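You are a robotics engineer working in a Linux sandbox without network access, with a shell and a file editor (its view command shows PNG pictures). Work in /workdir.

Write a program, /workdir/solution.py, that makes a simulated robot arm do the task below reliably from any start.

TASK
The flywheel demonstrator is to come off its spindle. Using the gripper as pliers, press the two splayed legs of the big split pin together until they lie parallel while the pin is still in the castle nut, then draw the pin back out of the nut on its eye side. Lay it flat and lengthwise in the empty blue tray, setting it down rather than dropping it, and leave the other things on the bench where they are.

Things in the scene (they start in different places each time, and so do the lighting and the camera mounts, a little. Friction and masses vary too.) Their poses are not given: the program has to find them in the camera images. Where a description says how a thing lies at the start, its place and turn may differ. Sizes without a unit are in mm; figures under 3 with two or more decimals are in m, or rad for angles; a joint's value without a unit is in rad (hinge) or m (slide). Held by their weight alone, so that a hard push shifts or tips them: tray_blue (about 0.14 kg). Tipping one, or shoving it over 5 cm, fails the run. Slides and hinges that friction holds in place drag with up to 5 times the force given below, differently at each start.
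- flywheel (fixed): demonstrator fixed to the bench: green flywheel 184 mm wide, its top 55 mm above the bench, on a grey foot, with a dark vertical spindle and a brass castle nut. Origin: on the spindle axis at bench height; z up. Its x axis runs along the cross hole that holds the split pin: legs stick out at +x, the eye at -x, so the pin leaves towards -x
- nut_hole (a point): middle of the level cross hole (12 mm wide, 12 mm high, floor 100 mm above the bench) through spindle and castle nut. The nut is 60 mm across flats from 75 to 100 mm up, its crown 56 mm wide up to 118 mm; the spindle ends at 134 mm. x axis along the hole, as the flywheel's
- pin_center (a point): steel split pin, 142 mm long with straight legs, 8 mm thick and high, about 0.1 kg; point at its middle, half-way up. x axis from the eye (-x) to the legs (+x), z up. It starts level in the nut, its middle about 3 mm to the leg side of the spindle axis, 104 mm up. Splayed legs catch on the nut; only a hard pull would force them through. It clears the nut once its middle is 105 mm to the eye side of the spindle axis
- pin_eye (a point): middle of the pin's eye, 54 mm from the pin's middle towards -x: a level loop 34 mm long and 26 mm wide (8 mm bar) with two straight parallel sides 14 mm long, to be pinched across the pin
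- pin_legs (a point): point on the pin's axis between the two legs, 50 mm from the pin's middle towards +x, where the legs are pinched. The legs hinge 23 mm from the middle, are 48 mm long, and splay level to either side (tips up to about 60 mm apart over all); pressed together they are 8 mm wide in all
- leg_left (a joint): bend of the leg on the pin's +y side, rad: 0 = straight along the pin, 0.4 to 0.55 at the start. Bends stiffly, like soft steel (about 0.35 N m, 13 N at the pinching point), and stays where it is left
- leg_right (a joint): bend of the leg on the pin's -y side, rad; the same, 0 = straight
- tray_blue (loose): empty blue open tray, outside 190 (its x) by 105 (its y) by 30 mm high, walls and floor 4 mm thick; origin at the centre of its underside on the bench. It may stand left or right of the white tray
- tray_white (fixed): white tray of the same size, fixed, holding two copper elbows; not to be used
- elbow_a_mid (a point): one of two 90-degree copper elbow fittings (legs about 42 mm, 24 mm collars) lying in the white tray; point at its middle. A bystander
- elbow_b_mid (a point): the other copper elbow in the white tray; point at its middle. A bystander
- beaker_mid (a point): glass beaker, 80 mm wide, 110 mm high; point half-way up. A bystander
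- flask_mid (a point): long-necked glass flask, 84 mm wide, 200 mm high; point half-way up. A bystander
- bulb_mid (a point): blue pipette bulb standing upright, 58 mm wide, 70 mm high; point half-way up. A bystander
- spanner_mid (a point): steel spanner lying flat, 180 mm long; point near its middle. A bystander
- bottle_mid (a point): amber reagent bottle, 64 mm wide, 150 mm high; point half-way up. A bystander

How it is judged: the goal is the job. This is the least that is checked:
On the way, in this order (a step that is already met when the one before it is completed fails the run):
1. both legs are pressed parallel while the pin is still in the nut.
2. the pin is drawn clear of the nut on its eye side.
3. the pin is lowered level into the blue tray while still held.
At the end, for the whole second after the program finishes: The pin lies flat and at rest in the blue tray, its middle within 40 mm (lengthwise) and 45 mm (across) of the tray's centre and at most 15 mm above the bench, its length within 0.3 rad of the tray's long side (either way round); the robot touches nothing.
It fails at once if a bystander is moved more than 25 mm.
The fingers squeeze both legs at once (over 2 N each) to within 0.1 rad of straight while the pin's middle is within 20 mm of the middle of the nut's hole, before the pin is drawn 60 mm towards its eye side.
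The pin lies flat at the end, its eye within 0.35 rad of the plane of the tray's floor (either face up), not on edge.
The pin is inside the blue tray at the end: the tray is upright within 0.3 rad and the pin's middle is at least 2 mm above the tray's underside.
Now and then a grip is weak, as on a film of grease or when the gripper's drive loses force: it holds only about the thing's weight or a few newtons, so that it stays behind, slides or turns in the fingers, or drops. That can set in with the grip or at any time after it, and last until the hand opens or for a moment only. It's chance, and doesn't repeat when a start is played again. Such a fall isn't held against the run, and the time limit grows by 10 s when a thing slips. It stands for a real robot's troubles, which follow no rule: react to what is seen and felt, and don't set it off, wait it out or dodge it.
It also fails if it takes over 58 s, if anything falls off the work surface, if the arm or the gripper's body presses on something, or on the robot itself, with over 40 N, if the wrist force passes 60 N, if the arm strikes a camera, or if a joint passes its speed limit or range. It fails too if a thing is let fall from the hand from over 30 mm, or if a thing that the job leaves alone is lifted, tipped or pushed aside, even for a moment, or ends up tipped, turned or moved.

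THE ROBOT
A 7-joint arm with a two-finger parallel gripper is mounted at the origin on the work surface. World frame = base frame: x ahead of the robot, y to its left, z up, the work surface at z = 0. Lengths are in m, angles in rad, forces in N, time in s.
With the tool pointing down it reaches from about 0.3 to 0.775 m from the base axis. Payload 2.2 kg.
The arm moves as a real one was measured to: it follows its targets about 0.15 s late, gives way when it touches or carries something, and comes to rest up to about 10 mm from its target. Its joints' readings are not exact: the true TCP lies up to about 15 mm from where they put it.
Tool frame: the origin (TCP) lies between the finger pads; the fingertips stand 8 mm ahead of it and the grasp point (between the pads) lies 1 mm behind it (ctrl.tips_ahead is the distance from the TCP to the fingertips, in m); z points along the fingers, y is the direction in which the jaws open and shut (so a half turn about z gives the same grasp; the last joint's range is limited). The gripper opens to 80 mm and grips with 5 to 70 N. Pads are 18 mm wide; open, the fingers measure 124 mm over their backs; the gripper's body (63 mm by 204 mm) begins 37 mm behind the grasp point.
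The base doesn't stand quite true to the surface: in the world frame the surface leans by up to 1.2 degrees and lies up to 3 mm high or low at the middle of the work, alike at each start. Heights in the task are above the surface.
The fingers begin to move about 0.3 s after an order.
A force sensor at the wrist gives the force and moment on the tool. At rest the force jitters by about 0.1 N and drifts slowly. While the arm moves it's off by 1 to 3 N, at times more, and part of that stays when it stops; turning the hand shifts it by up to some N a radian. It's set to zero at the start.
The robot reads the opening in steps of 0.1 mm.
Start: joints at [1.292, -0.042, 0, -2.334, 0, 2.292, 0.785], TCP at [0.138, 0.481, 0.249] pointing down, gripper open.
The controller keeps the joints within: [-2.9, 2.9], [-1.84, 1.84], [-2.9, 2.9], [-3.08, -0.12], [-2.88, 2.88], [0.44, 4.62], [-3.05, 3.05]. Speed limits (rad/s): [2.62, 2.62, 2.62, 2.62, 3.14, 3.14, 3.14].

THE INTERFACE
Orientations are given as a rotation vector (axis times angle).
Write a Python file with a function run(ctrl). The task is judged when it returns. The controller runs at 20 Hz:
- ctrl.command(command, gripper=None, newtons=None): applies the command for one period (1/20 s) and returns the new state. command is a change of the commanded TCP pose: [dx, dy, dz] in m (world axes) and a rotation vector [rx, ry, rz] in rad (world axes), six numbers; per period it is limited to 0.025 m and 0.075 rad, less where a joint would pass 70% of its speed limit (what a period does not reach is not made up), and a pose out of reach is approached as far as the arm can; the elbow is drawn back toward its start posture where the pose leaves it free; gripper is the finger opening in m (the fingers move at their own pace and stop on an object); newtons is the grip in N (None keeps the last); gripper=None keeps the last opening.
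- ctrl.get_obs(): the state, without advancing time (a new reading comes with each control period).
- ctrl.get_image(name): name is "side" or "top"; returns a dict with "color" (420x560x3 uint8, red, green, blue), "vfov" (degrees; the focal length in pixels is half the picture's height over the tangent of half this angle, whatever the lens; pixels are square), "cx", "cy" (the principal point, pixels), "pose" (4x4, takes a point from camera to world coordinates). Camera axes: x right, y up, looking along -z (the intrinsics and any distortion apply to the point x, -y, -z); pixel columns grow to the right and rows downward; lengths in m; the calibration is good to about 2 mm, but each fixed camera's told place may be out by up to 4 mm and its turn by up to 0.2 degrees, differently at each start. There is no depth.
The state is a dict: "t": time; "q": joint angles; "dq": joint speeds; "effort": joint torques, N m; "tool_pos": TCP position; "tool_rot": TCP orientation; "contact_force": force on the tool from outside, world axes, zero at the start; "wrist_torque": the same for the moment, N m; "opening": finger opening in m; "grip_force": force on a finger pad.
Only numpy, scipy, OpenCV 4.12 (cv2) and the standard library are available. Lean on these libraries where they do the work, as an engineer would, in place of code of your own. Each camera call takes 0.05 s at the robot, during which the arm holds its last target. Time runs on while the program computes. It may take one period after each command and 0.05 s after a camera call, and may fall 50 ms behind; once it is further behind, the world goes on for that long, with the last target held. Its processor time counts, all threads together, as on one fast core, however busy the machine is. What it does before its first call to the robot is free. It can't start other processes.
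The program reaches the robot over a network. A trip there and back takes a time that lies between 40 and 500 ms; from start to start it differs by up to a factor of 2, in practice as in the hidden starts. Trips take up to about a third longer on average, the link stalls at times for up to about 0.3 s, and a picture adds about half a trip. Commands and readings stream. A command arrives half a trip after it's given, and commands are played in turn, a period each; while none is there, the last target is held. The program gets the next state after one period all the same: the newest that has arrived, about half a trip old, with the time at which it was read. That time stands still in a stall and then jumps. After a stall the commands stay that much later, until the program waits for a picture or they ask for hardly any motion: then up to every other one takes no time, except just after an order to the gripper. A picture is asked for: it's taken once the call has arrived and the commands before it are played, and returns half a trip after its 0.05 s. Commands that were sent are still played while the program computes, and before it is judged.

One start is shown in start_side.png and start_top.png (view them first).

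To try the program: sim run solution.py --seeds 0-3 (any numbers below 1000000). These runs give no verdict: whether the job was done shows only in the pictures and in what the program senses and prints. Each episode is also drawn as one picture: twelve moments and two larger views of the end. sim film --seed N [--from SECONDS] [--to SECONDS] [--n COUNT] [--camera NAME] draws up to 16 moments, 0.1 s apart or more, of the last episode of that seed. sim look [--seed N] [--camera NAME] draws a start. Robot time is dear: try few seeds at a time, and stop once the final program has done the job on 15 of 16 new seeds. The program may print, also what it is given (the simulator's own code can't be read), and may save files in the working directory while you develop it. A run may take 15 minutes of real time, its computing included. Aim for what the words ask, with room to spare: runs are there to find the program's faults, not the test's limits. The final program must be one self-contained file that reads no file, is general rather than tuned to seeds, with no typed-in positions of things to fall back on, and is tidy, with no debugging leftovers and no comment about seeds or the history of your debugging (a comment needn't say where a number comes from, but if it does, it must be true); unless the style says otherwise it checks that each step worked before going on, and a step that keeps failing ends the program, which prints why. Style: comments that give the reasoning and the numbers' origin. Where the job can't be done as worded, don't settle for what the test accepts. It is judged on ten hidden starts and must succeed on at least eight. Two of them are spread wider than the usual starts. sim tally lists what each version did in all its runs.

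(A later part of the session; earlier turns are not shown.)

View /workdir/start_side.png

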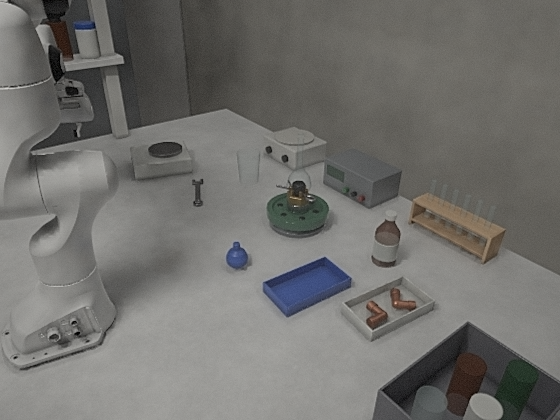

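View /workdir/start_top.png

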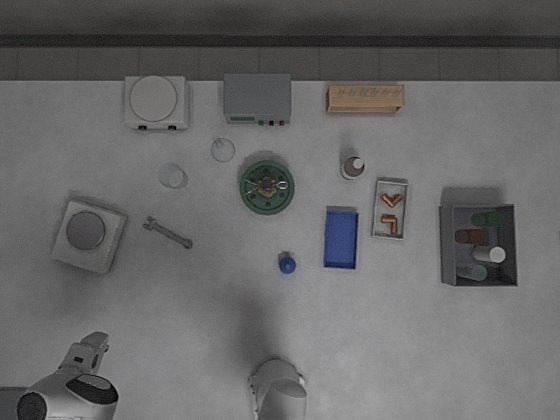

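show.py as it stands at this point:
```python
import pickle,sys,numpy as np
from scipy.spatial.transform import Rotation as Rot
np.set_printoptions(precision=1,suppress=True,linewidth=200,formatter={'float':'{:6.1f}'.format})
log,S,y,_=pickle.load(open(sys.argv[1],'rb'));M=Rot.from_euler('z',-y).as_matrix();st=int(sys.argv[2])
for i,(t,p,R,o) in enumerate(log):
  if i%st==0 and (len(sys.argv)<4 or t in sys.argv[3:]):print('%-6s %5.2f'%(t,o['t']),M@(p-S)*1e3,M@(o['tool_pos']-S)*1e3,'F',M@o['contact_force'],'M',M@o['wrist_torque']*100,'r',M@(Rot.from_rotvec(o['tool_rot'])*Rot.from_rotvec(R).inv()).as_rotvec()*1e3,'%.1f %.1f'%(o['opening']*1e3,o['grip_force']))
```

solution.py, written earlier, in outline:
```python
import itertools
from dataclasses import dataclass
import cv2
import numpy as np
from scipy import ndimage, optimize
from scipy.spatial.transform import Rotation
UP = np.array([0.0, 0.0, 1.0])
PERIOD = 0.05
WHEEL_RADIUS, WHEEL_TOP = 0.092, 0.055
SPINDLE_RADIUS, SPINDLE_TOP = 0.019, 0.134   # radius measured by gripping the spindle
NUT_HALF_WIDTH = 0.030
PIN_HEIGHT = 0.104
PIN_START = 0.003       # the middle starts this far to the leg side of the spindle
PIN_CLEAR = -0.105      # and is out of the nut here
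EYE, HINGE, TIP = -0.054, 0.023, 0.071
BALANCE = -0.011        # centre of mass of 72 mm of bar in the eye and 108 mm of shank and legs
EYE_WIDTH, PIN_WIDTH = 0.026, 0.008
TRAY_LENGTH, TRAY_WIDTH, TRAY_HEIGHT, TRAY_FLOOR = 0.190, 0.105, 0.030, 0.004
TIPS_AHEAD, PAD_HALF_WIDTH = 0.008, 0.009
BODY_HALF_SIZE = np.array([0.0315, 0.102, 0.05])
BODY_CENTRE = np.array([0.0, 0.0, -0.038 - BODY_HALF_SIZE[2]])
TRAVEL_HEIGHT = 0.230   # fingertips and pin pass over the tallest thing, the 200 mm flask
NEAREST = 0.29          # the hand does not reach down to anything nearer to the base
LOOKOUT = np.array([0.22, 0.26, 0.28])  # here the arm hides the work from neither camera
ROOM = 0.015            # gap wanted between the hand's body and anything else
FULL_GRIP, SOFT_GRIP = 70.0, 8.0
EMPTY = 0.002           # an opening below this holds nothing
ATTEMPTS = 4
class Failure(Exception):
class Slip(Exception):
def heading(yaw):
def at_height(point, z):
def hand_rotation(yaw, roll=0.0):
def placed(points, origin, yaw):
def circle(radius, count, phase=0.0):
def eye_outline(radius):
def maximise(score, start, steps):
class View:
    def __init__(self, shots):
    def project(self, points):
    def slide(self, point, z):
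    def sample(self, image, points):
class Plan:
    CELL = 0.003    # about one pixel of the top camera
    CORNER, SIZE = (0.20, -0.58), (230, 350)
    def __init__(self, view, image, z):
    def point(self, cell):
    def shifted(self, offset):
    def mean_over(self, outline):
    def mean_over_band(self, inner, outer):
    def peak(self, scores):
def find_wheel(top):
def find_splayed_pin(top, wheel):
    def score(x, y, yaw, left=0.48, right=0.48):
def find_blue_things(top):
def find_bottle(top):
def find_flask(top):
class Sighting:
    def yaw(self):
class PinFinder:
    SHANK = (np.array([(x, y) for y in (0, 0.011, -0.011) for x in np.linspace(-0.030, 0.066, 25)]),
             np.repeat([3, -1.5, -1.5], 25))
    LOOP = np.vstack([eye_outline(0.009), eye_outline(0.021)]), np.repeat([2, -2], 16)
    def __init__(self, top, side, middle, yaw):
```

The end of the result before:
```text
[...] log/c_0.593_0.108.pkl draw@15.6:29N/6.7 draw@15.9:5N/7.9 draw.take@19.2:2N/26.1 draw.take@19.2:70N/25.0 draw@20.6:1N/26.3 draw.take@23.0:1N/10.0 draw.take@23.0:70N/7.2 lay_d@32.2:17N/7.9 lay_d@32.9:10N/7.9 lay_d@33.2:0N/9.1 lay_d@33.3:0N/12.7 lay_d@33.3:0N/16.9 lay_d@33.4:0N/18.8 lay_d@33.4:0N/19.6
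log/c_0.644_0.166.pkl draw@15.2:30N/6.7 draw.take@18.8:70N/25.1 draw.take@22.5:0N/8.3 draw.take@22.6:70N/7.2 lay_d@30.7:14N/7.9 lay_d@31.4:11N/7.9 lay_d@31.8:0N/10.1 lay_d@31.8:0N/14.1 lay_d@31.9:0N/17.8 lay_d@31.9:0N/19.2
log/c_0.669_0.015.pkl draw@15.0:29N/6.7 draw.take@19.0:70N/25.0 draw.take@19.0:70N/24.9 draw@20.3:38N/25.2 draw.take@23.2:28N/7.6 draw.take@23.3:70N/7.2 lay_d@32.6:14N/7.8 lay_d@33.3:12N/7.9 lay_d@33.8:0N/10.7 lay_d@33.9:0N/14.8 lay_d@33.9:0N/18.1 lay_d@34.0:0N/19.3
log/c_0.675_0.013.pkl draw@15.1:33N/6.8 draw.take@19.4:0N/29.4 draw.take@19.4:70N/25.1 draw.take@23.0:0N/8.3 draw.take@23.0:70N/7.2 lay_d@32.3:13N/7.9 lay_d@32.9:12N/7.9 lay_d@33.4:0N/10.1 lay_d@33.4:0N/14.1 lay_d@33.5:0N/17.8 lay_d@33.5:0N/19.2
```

```bash
cd /workdir; cat > err.py <<'E'
import sys,pickle,io,contextlib
from solution import *
O=[]
for f in sys.argv[1:]:
    l,S,y,ims=pickle.load(open(f,'rb'));V=[View([i[2] for i in ims[:2]]),View([i[2] for i in ims[2:4]])]
    L=Layout(V[0]);F=PinFinder(*V,L.pin,L.yaw);rest=ims[-3:];T=View([i[2] for i in rest[:2]])
    with contextlib.redirect_stdout(io.StringIO()):p=F.find(T,View([rest[2][2]]),L.tray)
    g,st=L.drawing(.003);h=st[-1][0];g2,(pt,yaw)=L.placing(h);m=pt-h*heading(yaw);seen=T.slide(p.middle,.008)
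    t2=find_blue_things(T)
    print(f,h,'gap',round(g2,3),'plan',(L.in_tray_frame(m)*1e3).round()[:2],round(yaw-L.tray_yaw,2),'err',((L.in_tray_frame(seen)-L.in_tray_frame(m))*1e3).round()[:2],'traymove',((t2[0]-L.tray)*1e3).round()[:2])
    c=T.project(L.tray);O.append(cv2.resize(np.clip(cv2.getRectSubPix(T.rgb.astype('u1'),(56,76),tuple(c))*1.5,0,255).astype('u1'),None,fx=4,fy=4,interpolation=cv2.INTER_CUBIC))
while len(O)%8:O.append(O[0]*0)
cv2.imwrite('z.png',np.vstack([np.hstack(O[i:i+8]) for i in range(0,len(O),8)])[...,::-1])
E
python3 err.py log/a_* log/c_*
```

View /workdir/z.png

```text
log/a_0.477_0.158.pkl -0.011 gap 0.132 plan [0. 0.] 0.0 err [-5.  2.] traymove [0. 0.]
log/a_0.659_0.122.pkl -0.054 gap 0.098 plan [0. 0.] 0.0 err [-3. -4.] traymove [ 2. -1.]
log/a_0.671_0.149.pkl -0.054 gap 0.019 plan [ 4. -2.] 3.14 err [18.  1.] traymove [ 1. -1.]
log/a_0.705_0.072.pkl 0.008 gap 0.168 plan [0. 0.] 0.0 err [ 7. -0.] traymove [ 0. -1.]
log/c_0.470_0.121.pkl -0.011 gap 0.036 plan [0. 0.] 0.0 err [-6.  6.] traymove [1. 0.]
log/c_0.488_0.222.pkl -0.011 gap 0.193 plan [0. 0.] 0.0 err [-1.  4.] traymove [ 0. -1.]
log/c_0.502_0.068.pkl -0.011 gap 0.019 plan [ 4. -6.] 0.0 err [-7.  1.] traymove [ 2. -1.]
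log/c_0.523_0.073.pkl -0.011 gap 0.147 plan [0. 0.] 0.0 err [-2.  2.] traymove [ 1. -1.]
log/c_0.531_0.131.pkl -0.011 gap 0.018 plan [ -0. -14.] -0.15 err [-7. -3.] traymove [ 2. -0.]
log/c_0.536_0.211.pkl -0.011 gap 0.144 plan [0. 0.] 0.0 err [-0.  1.] traymove [ 2. -0.]
log/c_0.543_0.106.pkl -0.011 gap 0.242 plan [0. 0.] 0.0 err [ 0. -1.] traymove [ 2. -1.]
log/c_0.558_0.035.pkl -0.011 gap 0.015 plan [ -0. -14.] -0.15 err [-4.  2.] traymove [ 2. -0.]
log/c_0.593_0.108.pkl -0.011 gap 0.026 plan [0. 0.] 0.0 err [-3. -2.] traymove [ 1. -0.]
log/c_0.644_0.166.pkl -0.011 gap 0.237 plan [0. 0.] 0.0 err [-0.  2.] traymove [ 1. -1.]
log/c_0.669_0.015.pkl -0.011 gap 0.037 plan [0. 0.] 0.0 err [-3. -2.] traymove [ 2. -1.]
log/c_0.675_0.013.pkl -0.011 gap 0.024 plan [0. 0.] 0.0 err [-2. -1.] traymove [2. 0.]
```

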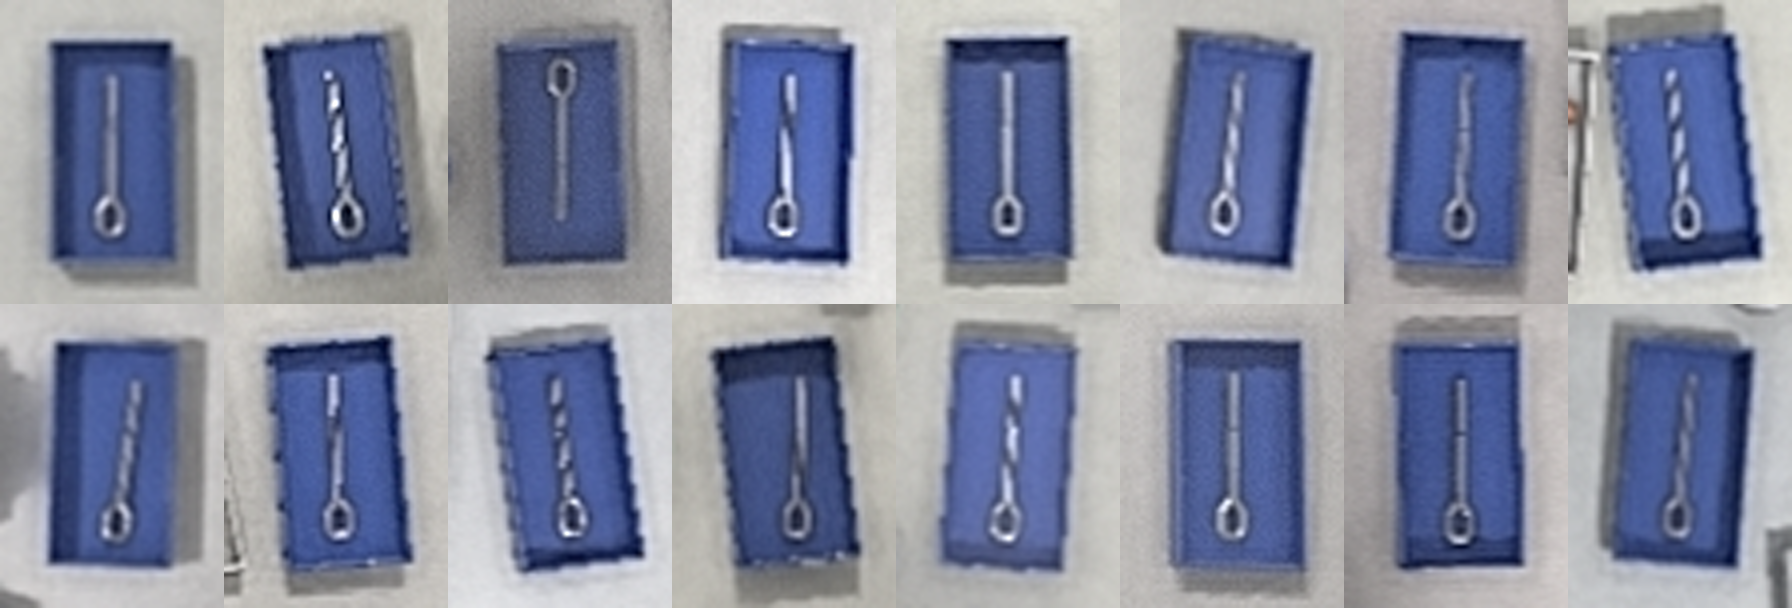

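```bash
cd /workdir; python3 show.py log/a_0.671*.pkl 4 | cut -c1-175 | sed -n '20,150p'
```

```text
feel_   4.48 [  -0.1   -1.3  158.0] [   0.2    2.5  160.9] F [  -0.4    0.3   -0.1] M [  -3.3    3.9    0.7] r [  15.6    2.1   -1.5] 0.4 0.0
feel_   4.68 [  -0.1   -2.5  152.0] [  -0.3    2.4  159.7] F [  -0.4    0.3    0.0] M [  -4.4    2.4   -1.5] r [  17.9    1.1    2.0] 0.4 0.0
feel_   4.88 [   0.2   -3.6  146.0] [  -0.9    1.9  154.1] F [   0.6    0.4   -0.1] M [  -4.6    3.6   -0.9] r [  19.0    0.7    4.6] 0.4 0.0
feel_   5.08 [   0.5   -4.2  141.5] [  -0.7    1.3  151.8] F [  -2.2    3.6    7.9] M [  69.4   50.4    0.4] r [  17.3   -0.4    6.5] 0.4 3.6
feel_   5.28 [   0.5   -4.2  149.4] [  -0.7    1.2  151.7] F [  -3.3    5.7   12.7] M [ 112.8   71.3   -0.1] r [  17.4    0.2    6.4] 0.4 6.5
feel_   5.48 [   0.5   -4.2  161.7] [  -0.4    0.7  152.5] F [  -0.1    0.3   -0.7] M [   2.3    5.5   -0.8] r [  15.8    0.1    6.8] 0.4 0.0
feel_   5.68 [  17.8   -4.2  161.7] [   2.6   -3.5  158.2] F [  -0.7   -0.5    0.0] M [  -7.4    7.6   -1.6] r [   4.6   -6.3    7.5] 0.4 0.0
feel_   5.88 [  45.7   -4.2  161.7] [  19.1   -0.0  163.4] F [   0.3    0.3   -0.3] M [   1.9   12.3   -0.4] r [  -2.0  -20.6    9.3] 0.4 0.0
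feel_   6.08 [  50.5   -4.2  157.2] [  46.8    3.1  165.3] F [   1.3    0.9    0.7] M [   4.3   -4.7    0.4] r [  -7.8  -30.2   11.5] 0.4 0.0
feel_   6.28 [  50.5   -4.2  143.7] [  51.4    0.9  156.9] F [  -1.0   -0.7   -0.2] M [  -3.7    4.3   -0.6] r [  -4.8  -22.6    9.5] 0.4 0.0
feel_   6.48 [  50.5   -4.2  143.7] [  49.2    1.8  142.9] F [  -0.4    0.0   -0.8] M [  -2.0    6.6    0.1] r [   7.9  -10.5    8.7] 0.4 0.0
feel_   6.68 [  44.5   -4.7  144.2] [  50.0   -0.2  143.8] F [  -0.1   -0.4   -0.1] M [  -1.0    1.0    0.2] r [   3.4  -10.8    8.5] 0.4 0.0
feel_   6.88 [  38.5   -4.2  144.1] [  45.4   -3.5  143.9] F [   0.0    0.1    0.2] M [  -2.0    6.0   -0.4] r [   1.6   -8.6    3.3] 0.4 0.0
feel_   7.08 [  32.5   -1.9  144.1] [  40.2   -5.7  142.5] F [  -0.0    0.2   -0.0] M [  -2.1    3.9   -1.1] r [   3.1   -5.2   -2.7] 0.4 0.0
feel_   7.28 [  26.5    0.7  145.3] [  35.4   -4.9  139.4] F [  -0.8   -0.1   -0.3] M [  -4.7    2.7   -0.2] r [   8.7    0.6   -5.9] 0.4 0.0
feel_   7.48 [  20.5    2.7  147.4] [  29.6   -2.8  140.7] F [   0.3    0.1   -0.2] M [  -4.3    3.1   -0.2] r [  13.3    4.6   -9.5] 0.4 0.0
feel_   7.68 [  14.5    3.6  148.2] [  25.6   -0.7  143.3] F [   2.9   -2.6   -1.7] M [ -55.6  -60.8    0.9] r [  12.4    2.0  -12.2] 0.4 1.5
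feel_   7.88 [  15.2   -0.0  143.7] [  25.3   -0.7  143.3] F [   5.9   -2.5   -2.1] M [ -57.9 -131.1   -0.3] r [   5.2   -6.2  -13.3] 0.4 3.1
feel_   8.08 [  30.2   -0.0  143.7] [  25.6   -0.5  143.2] F [   3.3   -2.9   -0.3] M [ -61.6  -69.9   -1.1] r [   4.6   -9.0  -13.3] 0.4 1.8
feel_   8.28 [  31.4   -0.0  143.7] [  30.0    2.4  143.2] F [   0.2    0.5    0.4] M [  -0.1    1.2   -0.5] r [   5.6  -10.5   -3.5] 12.1 0.0
feel_   8.48 [  31.4   -0.0  143.7] [  31.7    3.4  143.3] F [  -0.1   -0.2    0.1] M [  -1.1    4.4    0.5] r [   5.5  -10.7    0.7] 31.9 0.0
feel_   8.68 [  31.4   -0.0  143.7] [  31.6    3.4  143.3] F [  -0.0   -0.1    0.1] M [  -1.2    4.3    1.1] r [   5.1  -10.0    1.4] 51.1 0.0
feel_   8.88 [  31.4   -0.0  143.7] [  31.5    3.3  143.3] F [  -0.1    0.2    0.1] M [  -2.4    4.3   -0.4] r [   4.7   -9.4    1.9] 71.9 0.0
feel_   9.07 [  22.9   -0.0  143.7] [  31.5    3.3  143.2] F [  -0.1   -0.1    0.0] M [  -0.9    4.5   -0.0] r [   4.4   -8.9    2.4] 79.8 0.0
feel_   9.28 [   1.4   -0.0  143.7] [  25.4    0.2  142.3] F [   0.9    0.5   -0.4] M [   0.7   -5.8    0.4] r [   4.8   -5.5   -4.7] 80.0 0.0
feel_   9.48 [  -2.6   -0.0  143.7] [   3.5   -4.5  137.8] F [  -3.0   -0.5   -1.5] M [  -5.4   13.1    0.2] r [  16.9    4.1  -20.1] 80.0 0.0
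feel_   9.68 [  -2.6   -0.0  143.7] [  -1.4   -3.0  140.4] F [   0.5    0.3    0.1] M [  -3.8    2.5    0.2] r [  19.2    3.6  -20.2] 80.0 0.0
feel_   9.88 [  -3.5    0.6  144.7] [  -0.0   -1.1  140.7] F [  -0.3    0.2   -0.0] M [  -4.6    5.6   -0.0] r [  19.9    1.8  -17.7] 80.0 0.0
feel_  10.08 [  -4.7    1.1  146.3] [  -0.3   -0.8  140.8] F [  -0.5    0.2   -0.1] M [  -4.9    3.8   -0.4] r [  19.7    1.8  -17.5] 80.0 0.0
feel_  10.28 [  -5.2    1.3  146.9] [  -0.8   -0.2  142.7] F [  -0.2    0.1    0.1] M [  -3.1    3.1   -0.7] r [  18.6    1.7  -17.2] 80.0 0.0
feel_  10.48 [  -5.2    1.3  146.9] [  -1.6    0.3  143.7] F [  -0.2   -0.2   -0.2] M [  -3.0    3.2   -0.7] r [  18.4    2.1  -17.2] 80.0 0.0
feel_  10.68 [  -5.2    1.3  146.9] [  -1.8    0.5  143.4] F [  -0.0    0.1   -0.2] M [  -3.9    4.4    0.7] r [  18.7    2.8  -16.9] 68.4 0.0
feel_  10.88 [  -5.2    1.3  146.9] [  -1.8    0.4  143.4] F [  -0.3   -9.0   -6.5] M [-225.4   16.5   -2.9] r [  18.1    2.9  -16.6] 48.5 6.3
feel_  11.08 [  -5.2    1.3  146.9] [  -2.0   -4.5  143.2] F [   1.1   -5.0   -4.4] M [ -89.5  -24.7    3.8] r [  -1.2   -5.1  -16.6] 38.2 24.8
close  11.28 [  -5.2    1.3  146.9] [  -2.0   -4.6  143.1] F [   1.1   -4.7   -1.7] M [ -83.0  -21.9    4.0] r [  -1.2   -5.1  -16.6] 38.2 24.9
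close  11.48 [  -2.6   -4.5  143.1] [  -2.0   -4.5  143.1] F [   0.6   -5.1   -2.2] M [ -91.9  -10.5    5.4] r [  -1.2   -5.2  -16.5] 38.2 24.9
close  11.68 [  -2.6   -4.5  143.1] [  -1.6   -4.3  143.1] F [  -0.4    0.5   -0.2] M [   3.6    5.2   -1.2] r [  -1.0   -5.5  -16.0] 45.1 0.0
close  11.88 [  -1.5   -4.5  143.2] [  -1.0   -3.9  143.1] F [  -0.1    0.1   -0.2] M [  -1.0    3.8   -0.0] r [  -0.6   -6.0  -15.1] 64.7 0.0
close  12.08 [  20.7   -4.5  143.4] [   0.3   -3.2  143.2] F [  -0.2   -0.4   -0.3] M [  -4.3   12.6    0.1] r [   0.0   -7.2  -13.3] 79.3 0.0
close  12.28 [  51.2   -4.5  143.6] [  19.3    0.3  146.6] F [  -2.5   -0.9    0.3] M [  -2.5   12.5    0.8] r [  -4.5  -23.9    3.4] 80.0 0.0
close  12.48 [  60.4   -4.5  142.6] [  52.6    3.5  147.2] F [   0.5    0.7   -0.2] M [   2.5   -2.1   -0.5] r [  -7.4  -31.3   11.0] 80.0 0.0
close  12.68 [  60.4   -4.5  123.0] [  62.3    0.9  142.1] F [  -0.3   -1.1    0.2] M [  -6.4    2.4   -0.6] r [  -5.6  -27.1   10.1] 80.0 0.0
close  12.88 [  60.4   -4.5  113.7] [  58.9    2.9  123.8] F [   0.1   -1.1   -0.2] M [  -2.1    6.1   -0.8] r [  12.5  -12.5    8.1] 80.0 0.0
close  13.08 [  60.4   -4.5  113.7] [  58.8    3.1  112.2] F [   0.2    0.0   -0.8] M [  -4.5    4.9    0.3] r [  21.6   -6.1    8.0] 80.0 0.0
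close  13.28 [  60.6   -6.8  113.7] [  60.4    0.9  115.0] F [   0.1   -0.2   -0.0] M [  -3.6    3.3   -0.2] r [  16.1  -10.0    8.0] 80.0 0.0
close  13.48 [  60.6   -9.3  112.9] [  60.2   -0.4  115.9] F [  -0.2   -0.3   -0.0] M [  -3.1    5.3    1.1] r [  13.6  -10.6    7.0] 80.0 0.0
close  13.68 [  60.7  -10.8  111.9] [  60.0   -2.7  115.3] F [  -0.1    0.3    0.0] M [  -3.0    4.8    0.1] r [  11.3  -11.1    5.3] 80.0 0.0
close  13.88 [  60.8  -11.1  111.7] [  60.4   -4.4  113.7] F [  -0.0   -0.0   -0.1] M [  -2.6    5.6    0.0] r [  10.2  -11.6    4.3] 80.0 0.0
close  14.08 [  60.8  -11.1  111.7] [  60.8   -5.1  113.4] F [  -0.3    0.0    0.0] M [  -3.6    4.1    1.0] r [   9.5  -12.1    4.3] 79.8 0.0
close  14.28 [  60.8  -11.1  111.7] [  60.9   -5.2  113.6] F [  -0.0   -0.0    0.2] M [  -1.7    6.2    0.9] r [   9.2  -12.4    4.3] 63.4 0.0
close  14.48 [  60.8  -11.1  111.7] [  60.9   -5.3  113.6] F [   0.1    1.7    0.2] M [  39.6   -2.8  -14.9] r [   9.1  -12.4    4.3] 43.8 13.2
close  14.68 [  60.8  -11.1  111.7] [  61.7   -6.0  114.3] F [   0.3   -0.2   -0.4] M [  -8.8    3.3    2.1] r [   7.3  -14.0   -1.7] 24.0 22.9
close  14.88 [  60.8  -11.1  111.7] [  61.2   -6.7  114.0] F [   0.2   -1.1   -0.2] M [ -23.8   -1.2    8.0] r [   6.5  -12.9   -2.0] 7.6 25.3
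close  15.08 [  60.8  -11.1  111.7] [  61.1   -6.6  113.8] F [  -0.1   -0.1    0.4] M [  -5.4    4.4    1.7] r [   6.7  -12.8   -2.0] 6.7 27.4
draw   15.28 [  60.8  -11.1  111.7] [  61.1   -6.6  113.8] F [   0.0   -0.0    0.3] M [  -6.5    5.3    3.0] r [   6.7  -12.8   -2.0] 6.7 27.5
draw   15.48 [  60.8  -11.1  111.7] [  61.1   -6.6  113.8] F [   0.2   -0.4    0.2] M [ -10.8    3.0    3.6] r [   6.7  -12.8   -2.0] 6.9 21.1
draw   15.68 [  60.4   -4.5  114.9] [  61.1   -6.6  113.5] F [  -0.1    0.2   -0.2] M [  -2.9    4.4   -0.6] r [   7.1  -12.5   -2.0] 23.2 0.0
draw   15.88 [  60.4   -4.5  137.7] [  61.5   -6.4  113.8] F [  -0.3   -0.3   -0.9] M [   0.2    6.3   -0.1] r [   6.7  -12.7   -1.4] 43.2 0.0
draw   16.08 [  60.4   -4.5  160.5] [  64.7   -9.2  132.1] F [  -1.1   -1.3    0.0] M [  -2.2    4.9    1.0] r [  -8.0  -23.4    0.1] 49.9 0.0
draw   16.27 [  49.5   -4.5  161.7] [  64.7   -9.0  160.6] F [  -0.1   -0.2    1.9] M [   0.9    6.1    0.6] r [ -10.1  -25.3    0.7] 50.0 0.0
draw   16.48 [   9.3   -4.5  161.7] [  55.1   -7.7  158.6] F [   1.2    0.1   -0.5] M [   2.7  -11.2   -0.9] r [   1.1  -12.6   -7.5] 50.0 0.0
draw   16.68 [ -34.8   -4.5  161.7] [  11.7  -13.6  153.9] F [   0.4    0.6    1.5] M [  -6.7   -0.0    0.1] r [  17.8    9.9  -21.1] 50.0 0.0
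draw   16.88 [ -53.6   -4.5  161.7] [ -36.0  -15.1  157.3] F [  -1.0   -0.4    0.5] M [  -7.3   13.0   -0.1] r [  22.4   13.1  -23.9] 50.0 0.0
draw   17.08 [ -53.6   -4.5  145.8] [ -53.8   -9.0  158.6] F [  -0.1    0.0    0.5] M [  -1.8    6.4   -1.4] r [  20.7   10.9  -19.8] 50.0 0.0
draw   17.27 [ -53.6   -4.5  120.1] [ -54.5   -2.5  147.2] F [   0.3    1.5    1.3] M [  -2.2    0.8   -0.3] r [  20.4    8.8  -16.6] 50.0 0.0
draw   17.48 [ -53.6   -4.5  115.7] [ -56.2    0.3  120.4] F [   0.1   -1.0   -0.6] M [  -4.7    1.3   -0.8] r [  19.8    9.6  -16.8] 50.0 0.0
draw   17.68 [ -53.6   -4.5  115.7] [ -55.6   -0.9  113.4] F [  -0.3    0.5   -0.4] M [  -6.0    0.8   -0.1] r [  15.0    7.5  -16.8] 50.0 0.0
draw   17.88 [ -52.9   -6.0  116.5] [ -54.8   -2.0  114.7] F [  -0.2    0.1   -0.3] M [  -1.1    2.4   -0.9] r [  12.1    5.8  -16.5] 50.0 0.0
draw   18.08 [ -52.4   -7.1  116.8] [ -54.1   -3.0  115.8] F [  -0.2   -0.0   -0.2] M [  -2.5    2.1   -0.9] r [   9.8    4.4  -16.3] 50.0 0.0
draw.take 18.28 [ -52.3   -7.3  116.8] [ -53.7   -3.8  116.7] F [  -0.3   -0.1    0.0] M [  -2.2    1.2   -1.3] r [   8.0    3.4  -16.3] 50.0 0.0
draw.take 18.48 [ -52.3   -7.3  116.8] [ -53.6   -3.8  116.8] F [  -0.3    0.2   -0.2] M [  -3.3    1.9   -0.8] r [   7.8    3.3  -16.2] 49.9 0.0
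draw.take 18.68 [ -52.3   -7.3  116.8] [ -53.5   -3.8  116.7] F [  -0.3    0.0   -0.2] M [  -1.3    2.0   -1.6] r [   7.9    3.2  -16.1] 34.3 0.0
draw.take 18.88 [ -52.3   -7.3  116.8] [ -53.5   -3.8  116.7] F [  -0.1   -0.0   -0.7] M [  -5.1    1.8   -0.8] r [   7.9    3.2  -16.1] 24.9 70.0
draw.pull 19.08 [ -55.2   -4.5  115.7] [ -53.5   -3.8  116.8] F [  -0.3   -0.0   -0.5] M [  -4.9    3.6   -1.0] r [   7.9    3.1  -16.0] 24.9 70.0
draw.pull 19.28 [ -67.4   -4.5  115.8] [ -53.9   -3.7  116.5] F [   0.7    0.7    1.6] M [   2.5  -14.8   -0.1] r [   8.4    3.4  -16.4] 24.9 70.0
draw.pull 19.48 [ -89.2   -4.5  116.0] [ -63.0   -5.9  115.5] F [   1.9    2.7    5.9] M [  63.7  -54.2   20.9] r [  12.0    5.1  -13.7] 24.9 70.0
draw.pull 19.68 [-116.0   -4.5  116.2] [ -85.5   -6.0  114.7] F [   2.4    3.0    3.2] M [  55.8  -42.9   24.3] r [  20.7    8.6   -9.5] 24.9 70.0
draw.pull 19.88 [-142.0   -4.5  116.5] [-114.3   -6.3  113.3] F [   0.7    1.2    2.6] M [  46.1  -37.2   27.6] r [  24.0    9.7   -6.8] 24.9 70.1
draw.pull 20.08 [-161.8   -4.5  116.6] [-141.3   -6.7  112.8] F [  -0.8    1.4   -0.8] M [  18.2  -18.7   11.2] r [  22.6   10.3   -8.8] 24.9 70.0
draw.pull 20.28 [-171.1   -4.5  116.7] [-162.1   -7.5  111.9] F [   0.4   -0.8   -1.3] M [  -4.0   13.1   -0.4] r [  19.9   10.5  -15.7] 24.9 70.0
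draw.pull 20.48 [-171.5   -4.5  116.7] [-169.9   -6.6  110.9] F [  -0.6   -0.2   -1.1] M [  -3.9   10.0   -0.6] r [  19.4   10.0  -15.2] 24.9 70.0
draw.pull 20.68 [-171.5   -4.5  116.7] [-170.0   -6.2  111.8] F [  -0.5    0.0   -1.1] M [  -4.4    8.4   -0.5] r [  18.3    9.6  -14.7] 24.9 70.0
draw   20.88 [-172.2   -3.7  126.7] [-170.0   -6.4  112.3] F [  -0.5    0.1   -1.8] M [  -1.9    6.6   -0.4] r [  17.4    9.3  -14.7] 24.9 70.0
draw   21.08 [-173.0   -2.5  136.7] [-169.2   -8.4  121.0] F [   0.2   -0.1   -0.2] M [  -2.3    3.9   -0.0] r [   5.1    4.7  -14.8] 24.9 70.0
draw   21.28 [-174.2   -0.5  146.7] [-169.1   -8.6  132.0] F [  -0.4   -0.1   -0.7] M [   1.1    7.1    0.2] r [  -7.7   -0.2  -14.9] 24.9 70.0
draw   21.48 [-174.2   -0.5  164.2] [-169.6   -7.1  141.2] F [   0.1   -0.3   -1.8] M [   3.5    8.3    0.5] r [ -13.9   -2.9  -15.2] 24.9 70.0
draw   21.68 [-174.2   -0.5  203.6] [-169.6   -6.9  157.9] F [   1.4    1.0   -3.2] M [   3.3   10.5   -1.0] r [ -16.8   -5.1  -15.4] 24.9 70.0
draw   21.88 [-174.2   -0.5  235.1] [-169.2   -7.0  200.7] F [  -1.4    0.2    0.2] M [   1.4    7.8   -1.6] r [ -21.7   -9.5  -15.5] 24.9 70.0
lay_d  22.08 [-172.0   -4.2  239.7] [-170.1   -3.6  236.2] F [  -0.7    0.5    0.4] M [   2.9    8.1   -0.4] r [ -20.8  -11.6  -24.7] 24.9 70.0
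lay_d  22.28 [-175.7   -1.5  239.7] [-170.3   -2.6  239.7] F [  -0.1   -0.7   -1.0] M [   3.5    8.3   -1.6] r [ -16.5  -11.2  -87.1] 24.9 70.0
lay_d  22.48 [-183.0    3.7  239.7] [-172.6   -2.4  238.4] F [  -0.3   -0.2   -0.7] M [   0.4    8.0   -1.8] r [ -12.3  -10.7 -167.4] 24.9 70.0
lay_d  22.68 [-193.2   10.9  239.7] [-179.7   -1.1  234.5] F [  -0.6   -0.7   -1.5] M [  -3.1    8.3   -0.7] r [  -2.8   -9.7 -233.1] 24.9 70.0
lay_d  22.88 [-205.7   19.8  239.7] [-189.9    4.3  232.6] F [   0.1   -0.0   -1.8] M [  -6.2    7.9   -1.3] r [   7.1   -7.1 -286.7] 24.9 70.0
lay_d  23.08 [-219.4   29.6  239.7] [-202.9   14.0  234.2] F [   0.1   -1.0    0.9] M [  -7.1    9.5   -1.4] r [  15.7   -4.8 -320.2] 24.9 70.0
lay_d  23.28 [-233.3   39.5  239.7] [-217.3   25.5  234.7] F [  -0.8   -1.2   -0.2] M [  -7.9    9.0   -2.6] r [  26.4   -1.6 -331.5] 24.9 70.0
lay_d  23.48 [-246.5   48.9  239.7] [-231.6   36.5  234.9] F [  -0.1   -0.8   -0.9] M [ -11.5    9.7   -1.1] r [  34.2    0.5 -319.4] 24.9 70.0
lay_d  23.68 [-257.9   57.0  239.7] [-244.8   46.2  234.9] F [   1.7   -0.6    0.2] M [ -12.5    9.0   -1.2] r [  35.4    0.4 -284.8] 24.9 70.0
lay_d  23.88 [-266.8   63.3  239.7] [-256.0   54.8  234.9] F [  -0.6   -1.2   -1.6] M [ -13.1    8.4   -0.9] r [  35.1   -0.1 -230.2] 24.9 70.0
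lay_d  24.08 [-272.3   67.3  239.7] [-264.2   61.6  235.1] F [  -0.3   -0.5   -1.0] M [ -12.5    8.0   -0.6] r [  34.3   -1.1 -160.0] 24.9 70.0
lay_d  24.28 [-274.2   68.7  239.7] [-269.0   66.1  235.2] F [  -1.0   -1.9   -0.7] M [ -12.0    6.8   -0.7] r [  33.0   -2.4  -79.4] 24.9 70.0
lay_d  24.48 [-274.2   68.7  239.7] [-270.3   67.9  235.4] F [  -0.7   -0.1   -1.0] M [ -14.6    4.4   -2.1] r [  31.4   -3.3  -29.4] 24.9 70.0
lay_d  24.68 [-274.2   68.7  239.7] [-270.3   68.0  235.3] F [  -0.5   -0.4   -1.2] M [ -14.5    5.4    0.3] r [  30.8   -3.5  -19.8] 24.9 70.0
lay_d  24.88 [-274.2   68.7  221.4] [-270.3   68.1  235.0] F [  -0.2   -0.7   -0.4] M [ -17.5    3.5   -2.5] r [  30.5   -3.6  -18.3] 24.9 70.0
lay_d  25.08 [-274.2   68.7  182.1] [-271.2   73.1  221.6] F [  -0.2   -0.4   -0.5] M [ -11.7    4.3   -1.3] r [  27.9   -4.1  -18.5] 24.9 70.0
lay_d  25.28 [-274.2   68.7  156.0] [-271.8   76.9  181.6] F [   0.2    0.0   -2.7] M [ -11.9    5.3   -1.6] r [  29.6   -5.3  -19.3] 24.9 70.0
lay_d  25.48 [-274.2   68.7  154.7] [-271.3   75.1  151.9] F [  -1.1   -0.5   -1.5] M [ -16.2    5.8   -0.9] r [  29.8   -7.0  -19.9] 24.9 70.0
lay_d.desce 25.68 [-275.0   67.4  150.2] [-270.8   72.6  150.5] F [  -0.5   -0.1   -1.0] M [ -15.7    5.6   -1.2] r [  23.3   -8.3  -20.0] 24.9 70.0
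lay_d.desce 25.88 [-276.6   65.8  141.2] [-271.8   71.9  150.5] F [  -0.5   -0.6   -0.6] M [ -12.1    4.2   -1.6] r [  22.5   -8.1  -20.6] 24.9 70.0
lay_d.desce 26.08 [-277.4   64.3  132.2] [-273.9   71.4  143.2] F [   0.2   -0.4   -0.4] M [ -15.0    5.3   -1.8] r [  23.7   -7.5  -21.0] 24.9 70.0
lay_d.desce 26.28 [-277.4   63.1  123.2] [-274.7   70.9  132.3] F [  -1.0    0.3   -1.1] M [ -13.5    5.9   -2.1] r [  23.9   -7.6  -20.9] 24.9 70.0
lay_d.desce 26.48 [-277.2   62.1  114.2] [-274.8   70.4  123.7] F [  -0.9   -0.2   -1.1] M [ -13.8    4.3   -1.9] r [  22.7   -8.1  -20.9] 24.9 70.0
lay_d.desce 26.68 [-276.9   61.3  105.2] [-274.7   70.1  115.1] F [  -0.4   -1.0   -0.6] M [ -12.4    4.8   -1.7] r [  22.2   -8.6  -21.1] 24.9 70.0
lay_d.desce 26.88 [-276.7   60.7   96.2] [-274.6   69.3  106.2] F [  -0.8   -0.5   -1.4] M [ -13.2    5.4   -1.2] r [  22.2   -9.0  -21.4] 24.9 70.0
lay_d.desce 27.08 [-276.5   60.6   87.2] [-274.5   68.7   97.3] F [  -0.5   -0.8   -1.2] M [ -13.8    4.1   -1.8] r [  22.6   -9.3  -21.7] 24.9 70.0
lay_d.desce 27.28 [-276.4   60.6   78.2] [-274.5   68.5   88.3] F [   0.3   -0.7   -0.8] M [ -14.0    5.3   -2.0] r [  22.9   -9.6  -21.9] 24.9 70.0
lay_d.desce 27.48 [-276.3   60.7   69.2] [-274.4   68.5   79.5] F [  -0.2   -0.7   -0.6] M [ -13.2    5.8   -2.1] r [  23.2   -9.9  -22.1] 24.9 70.0
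lay_d.desce 27.68 [-276.3   60.8   60.2] [-274.4   68.6   71.0] F [  -0.4   -0.3   -0.8] M [ -13.1    4.7   -2.0] r [  23.5  -10.2  -22.3] 24.9 70.0
lay_d.desce 27.88 [-276.2   60.8   51.2] [-274.4   68.6   61.7] F [  -0.1   -0.3   -1.8] M [ -13.5    5.3   -1.9] r [  23.7  -10.6  -22.6] 24.9 70.0
lay_d.desce 28.08 [-276.1   60.8   42.2] [-274.4   68.7   52.9] F [  -0.3   -0.5   -1.5] M [ -14.2    4.9   -2.6] r [  24.0  -10.9  -22.7] 24.9 70.0
lay_d.desce 28.28 [-276.0   60.8   33.2] [-274.3   68.7   44.0] F [  -0.1   -0.5   -0.6] M [ -13.7    4.9   -1.4] r [  24.2  -11.0  -22.9] 24.9 70.0
lay_d.desce 28.48 [-276.0   60.8   24.2] [-274.3   68.7   35.1] F [  -0.4   -0.7   -1.1] M [ -13.2    4.4   -2.3] r [  24.4  -11.0  -22.9] 24.9 70.0
lay_d.desce 28.68 [-276.0   60.8   15.2] [-274.2   68.6   26.2] F [  -0.3   -0.6   -1.7] M [ -13.8    4.8   -2.8] r [  24.5  -11.0  -23.0] 24.9 70.0
lay_d.desce 28.88 [-276.0   60.8    6.2] [-274.2   68.4   18.1] F [  -0.5    3.5   13.0] M [  68.2   28.4  -10.3] r [  23.6  -11.1  -23.0] 24.9 75.6
lay_d  29.08 [-276.0   60.8    6.2] [-273.9   67.5   18.1] F [  -0.6    3.4   10.4] M [  69.3   28.6   -8.0] r [  20.8  -11.2  -22.5] 25.9 14.5
lay_d  29.28 [-276.0   60.8    6.2] [-273.9   67.4   18.1] F [  -0.6    2.8    9.8] M [  53.9   29.5   -7.6] r [  20.6  -10.9  -22.3] 25.9 14.1
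lay_d.desce 29.48 [-276.0   60.8    6.2] [-273.9   67.5   18.1] F [  -0.6    2.8    9.8] M [  53.1   28.0   -7.7] r [  20.7  -10.8  -22.3] 25.9 14.1
lay_d  29.68 [-276.0   60.8   17.9] [-273.9   67.4   18.1] F [  -0.5    3.0    9.1] M [  53.1   28.6   -6.9] r [  20.5  -10.8  -22.3] 25.9 13.8
lay_d  29.88 [-276.0   60.8   19.1] [-273.8   66.2   18.8] F [  -0.3   -0.1   -0.9] M [ -12.9    4.9   -1.8] r [  18.4  -11.1  -22.2] 25.9 8.0
lay_d  30.08 [-276.0   60.8   19.1] [-273.8   65.6   19.1] F [  -0.4   -0.1   -0.9] M [ -10.1    4.9   -1.8] r [  17.3  -11.2  -22.0] 26.1 3.1
look   30.28 [-276.0   60.8   20.3] [-273.7   65.2   19.3] F [  -0.6   -0.5   -0.1] M [  -6.3    5.0   -2.6] r [  16.6  -11.4  -21.9] 37.2 0.0
look   30.48 [-276.0   60.8   48.5] [-273.5   64.2   19.9] F [  -0.6   -0.1   -0.4] M [  -3.2    7.2   -1.7] r [  14.6  -11.7  -21.7] 37.8 0.0
```

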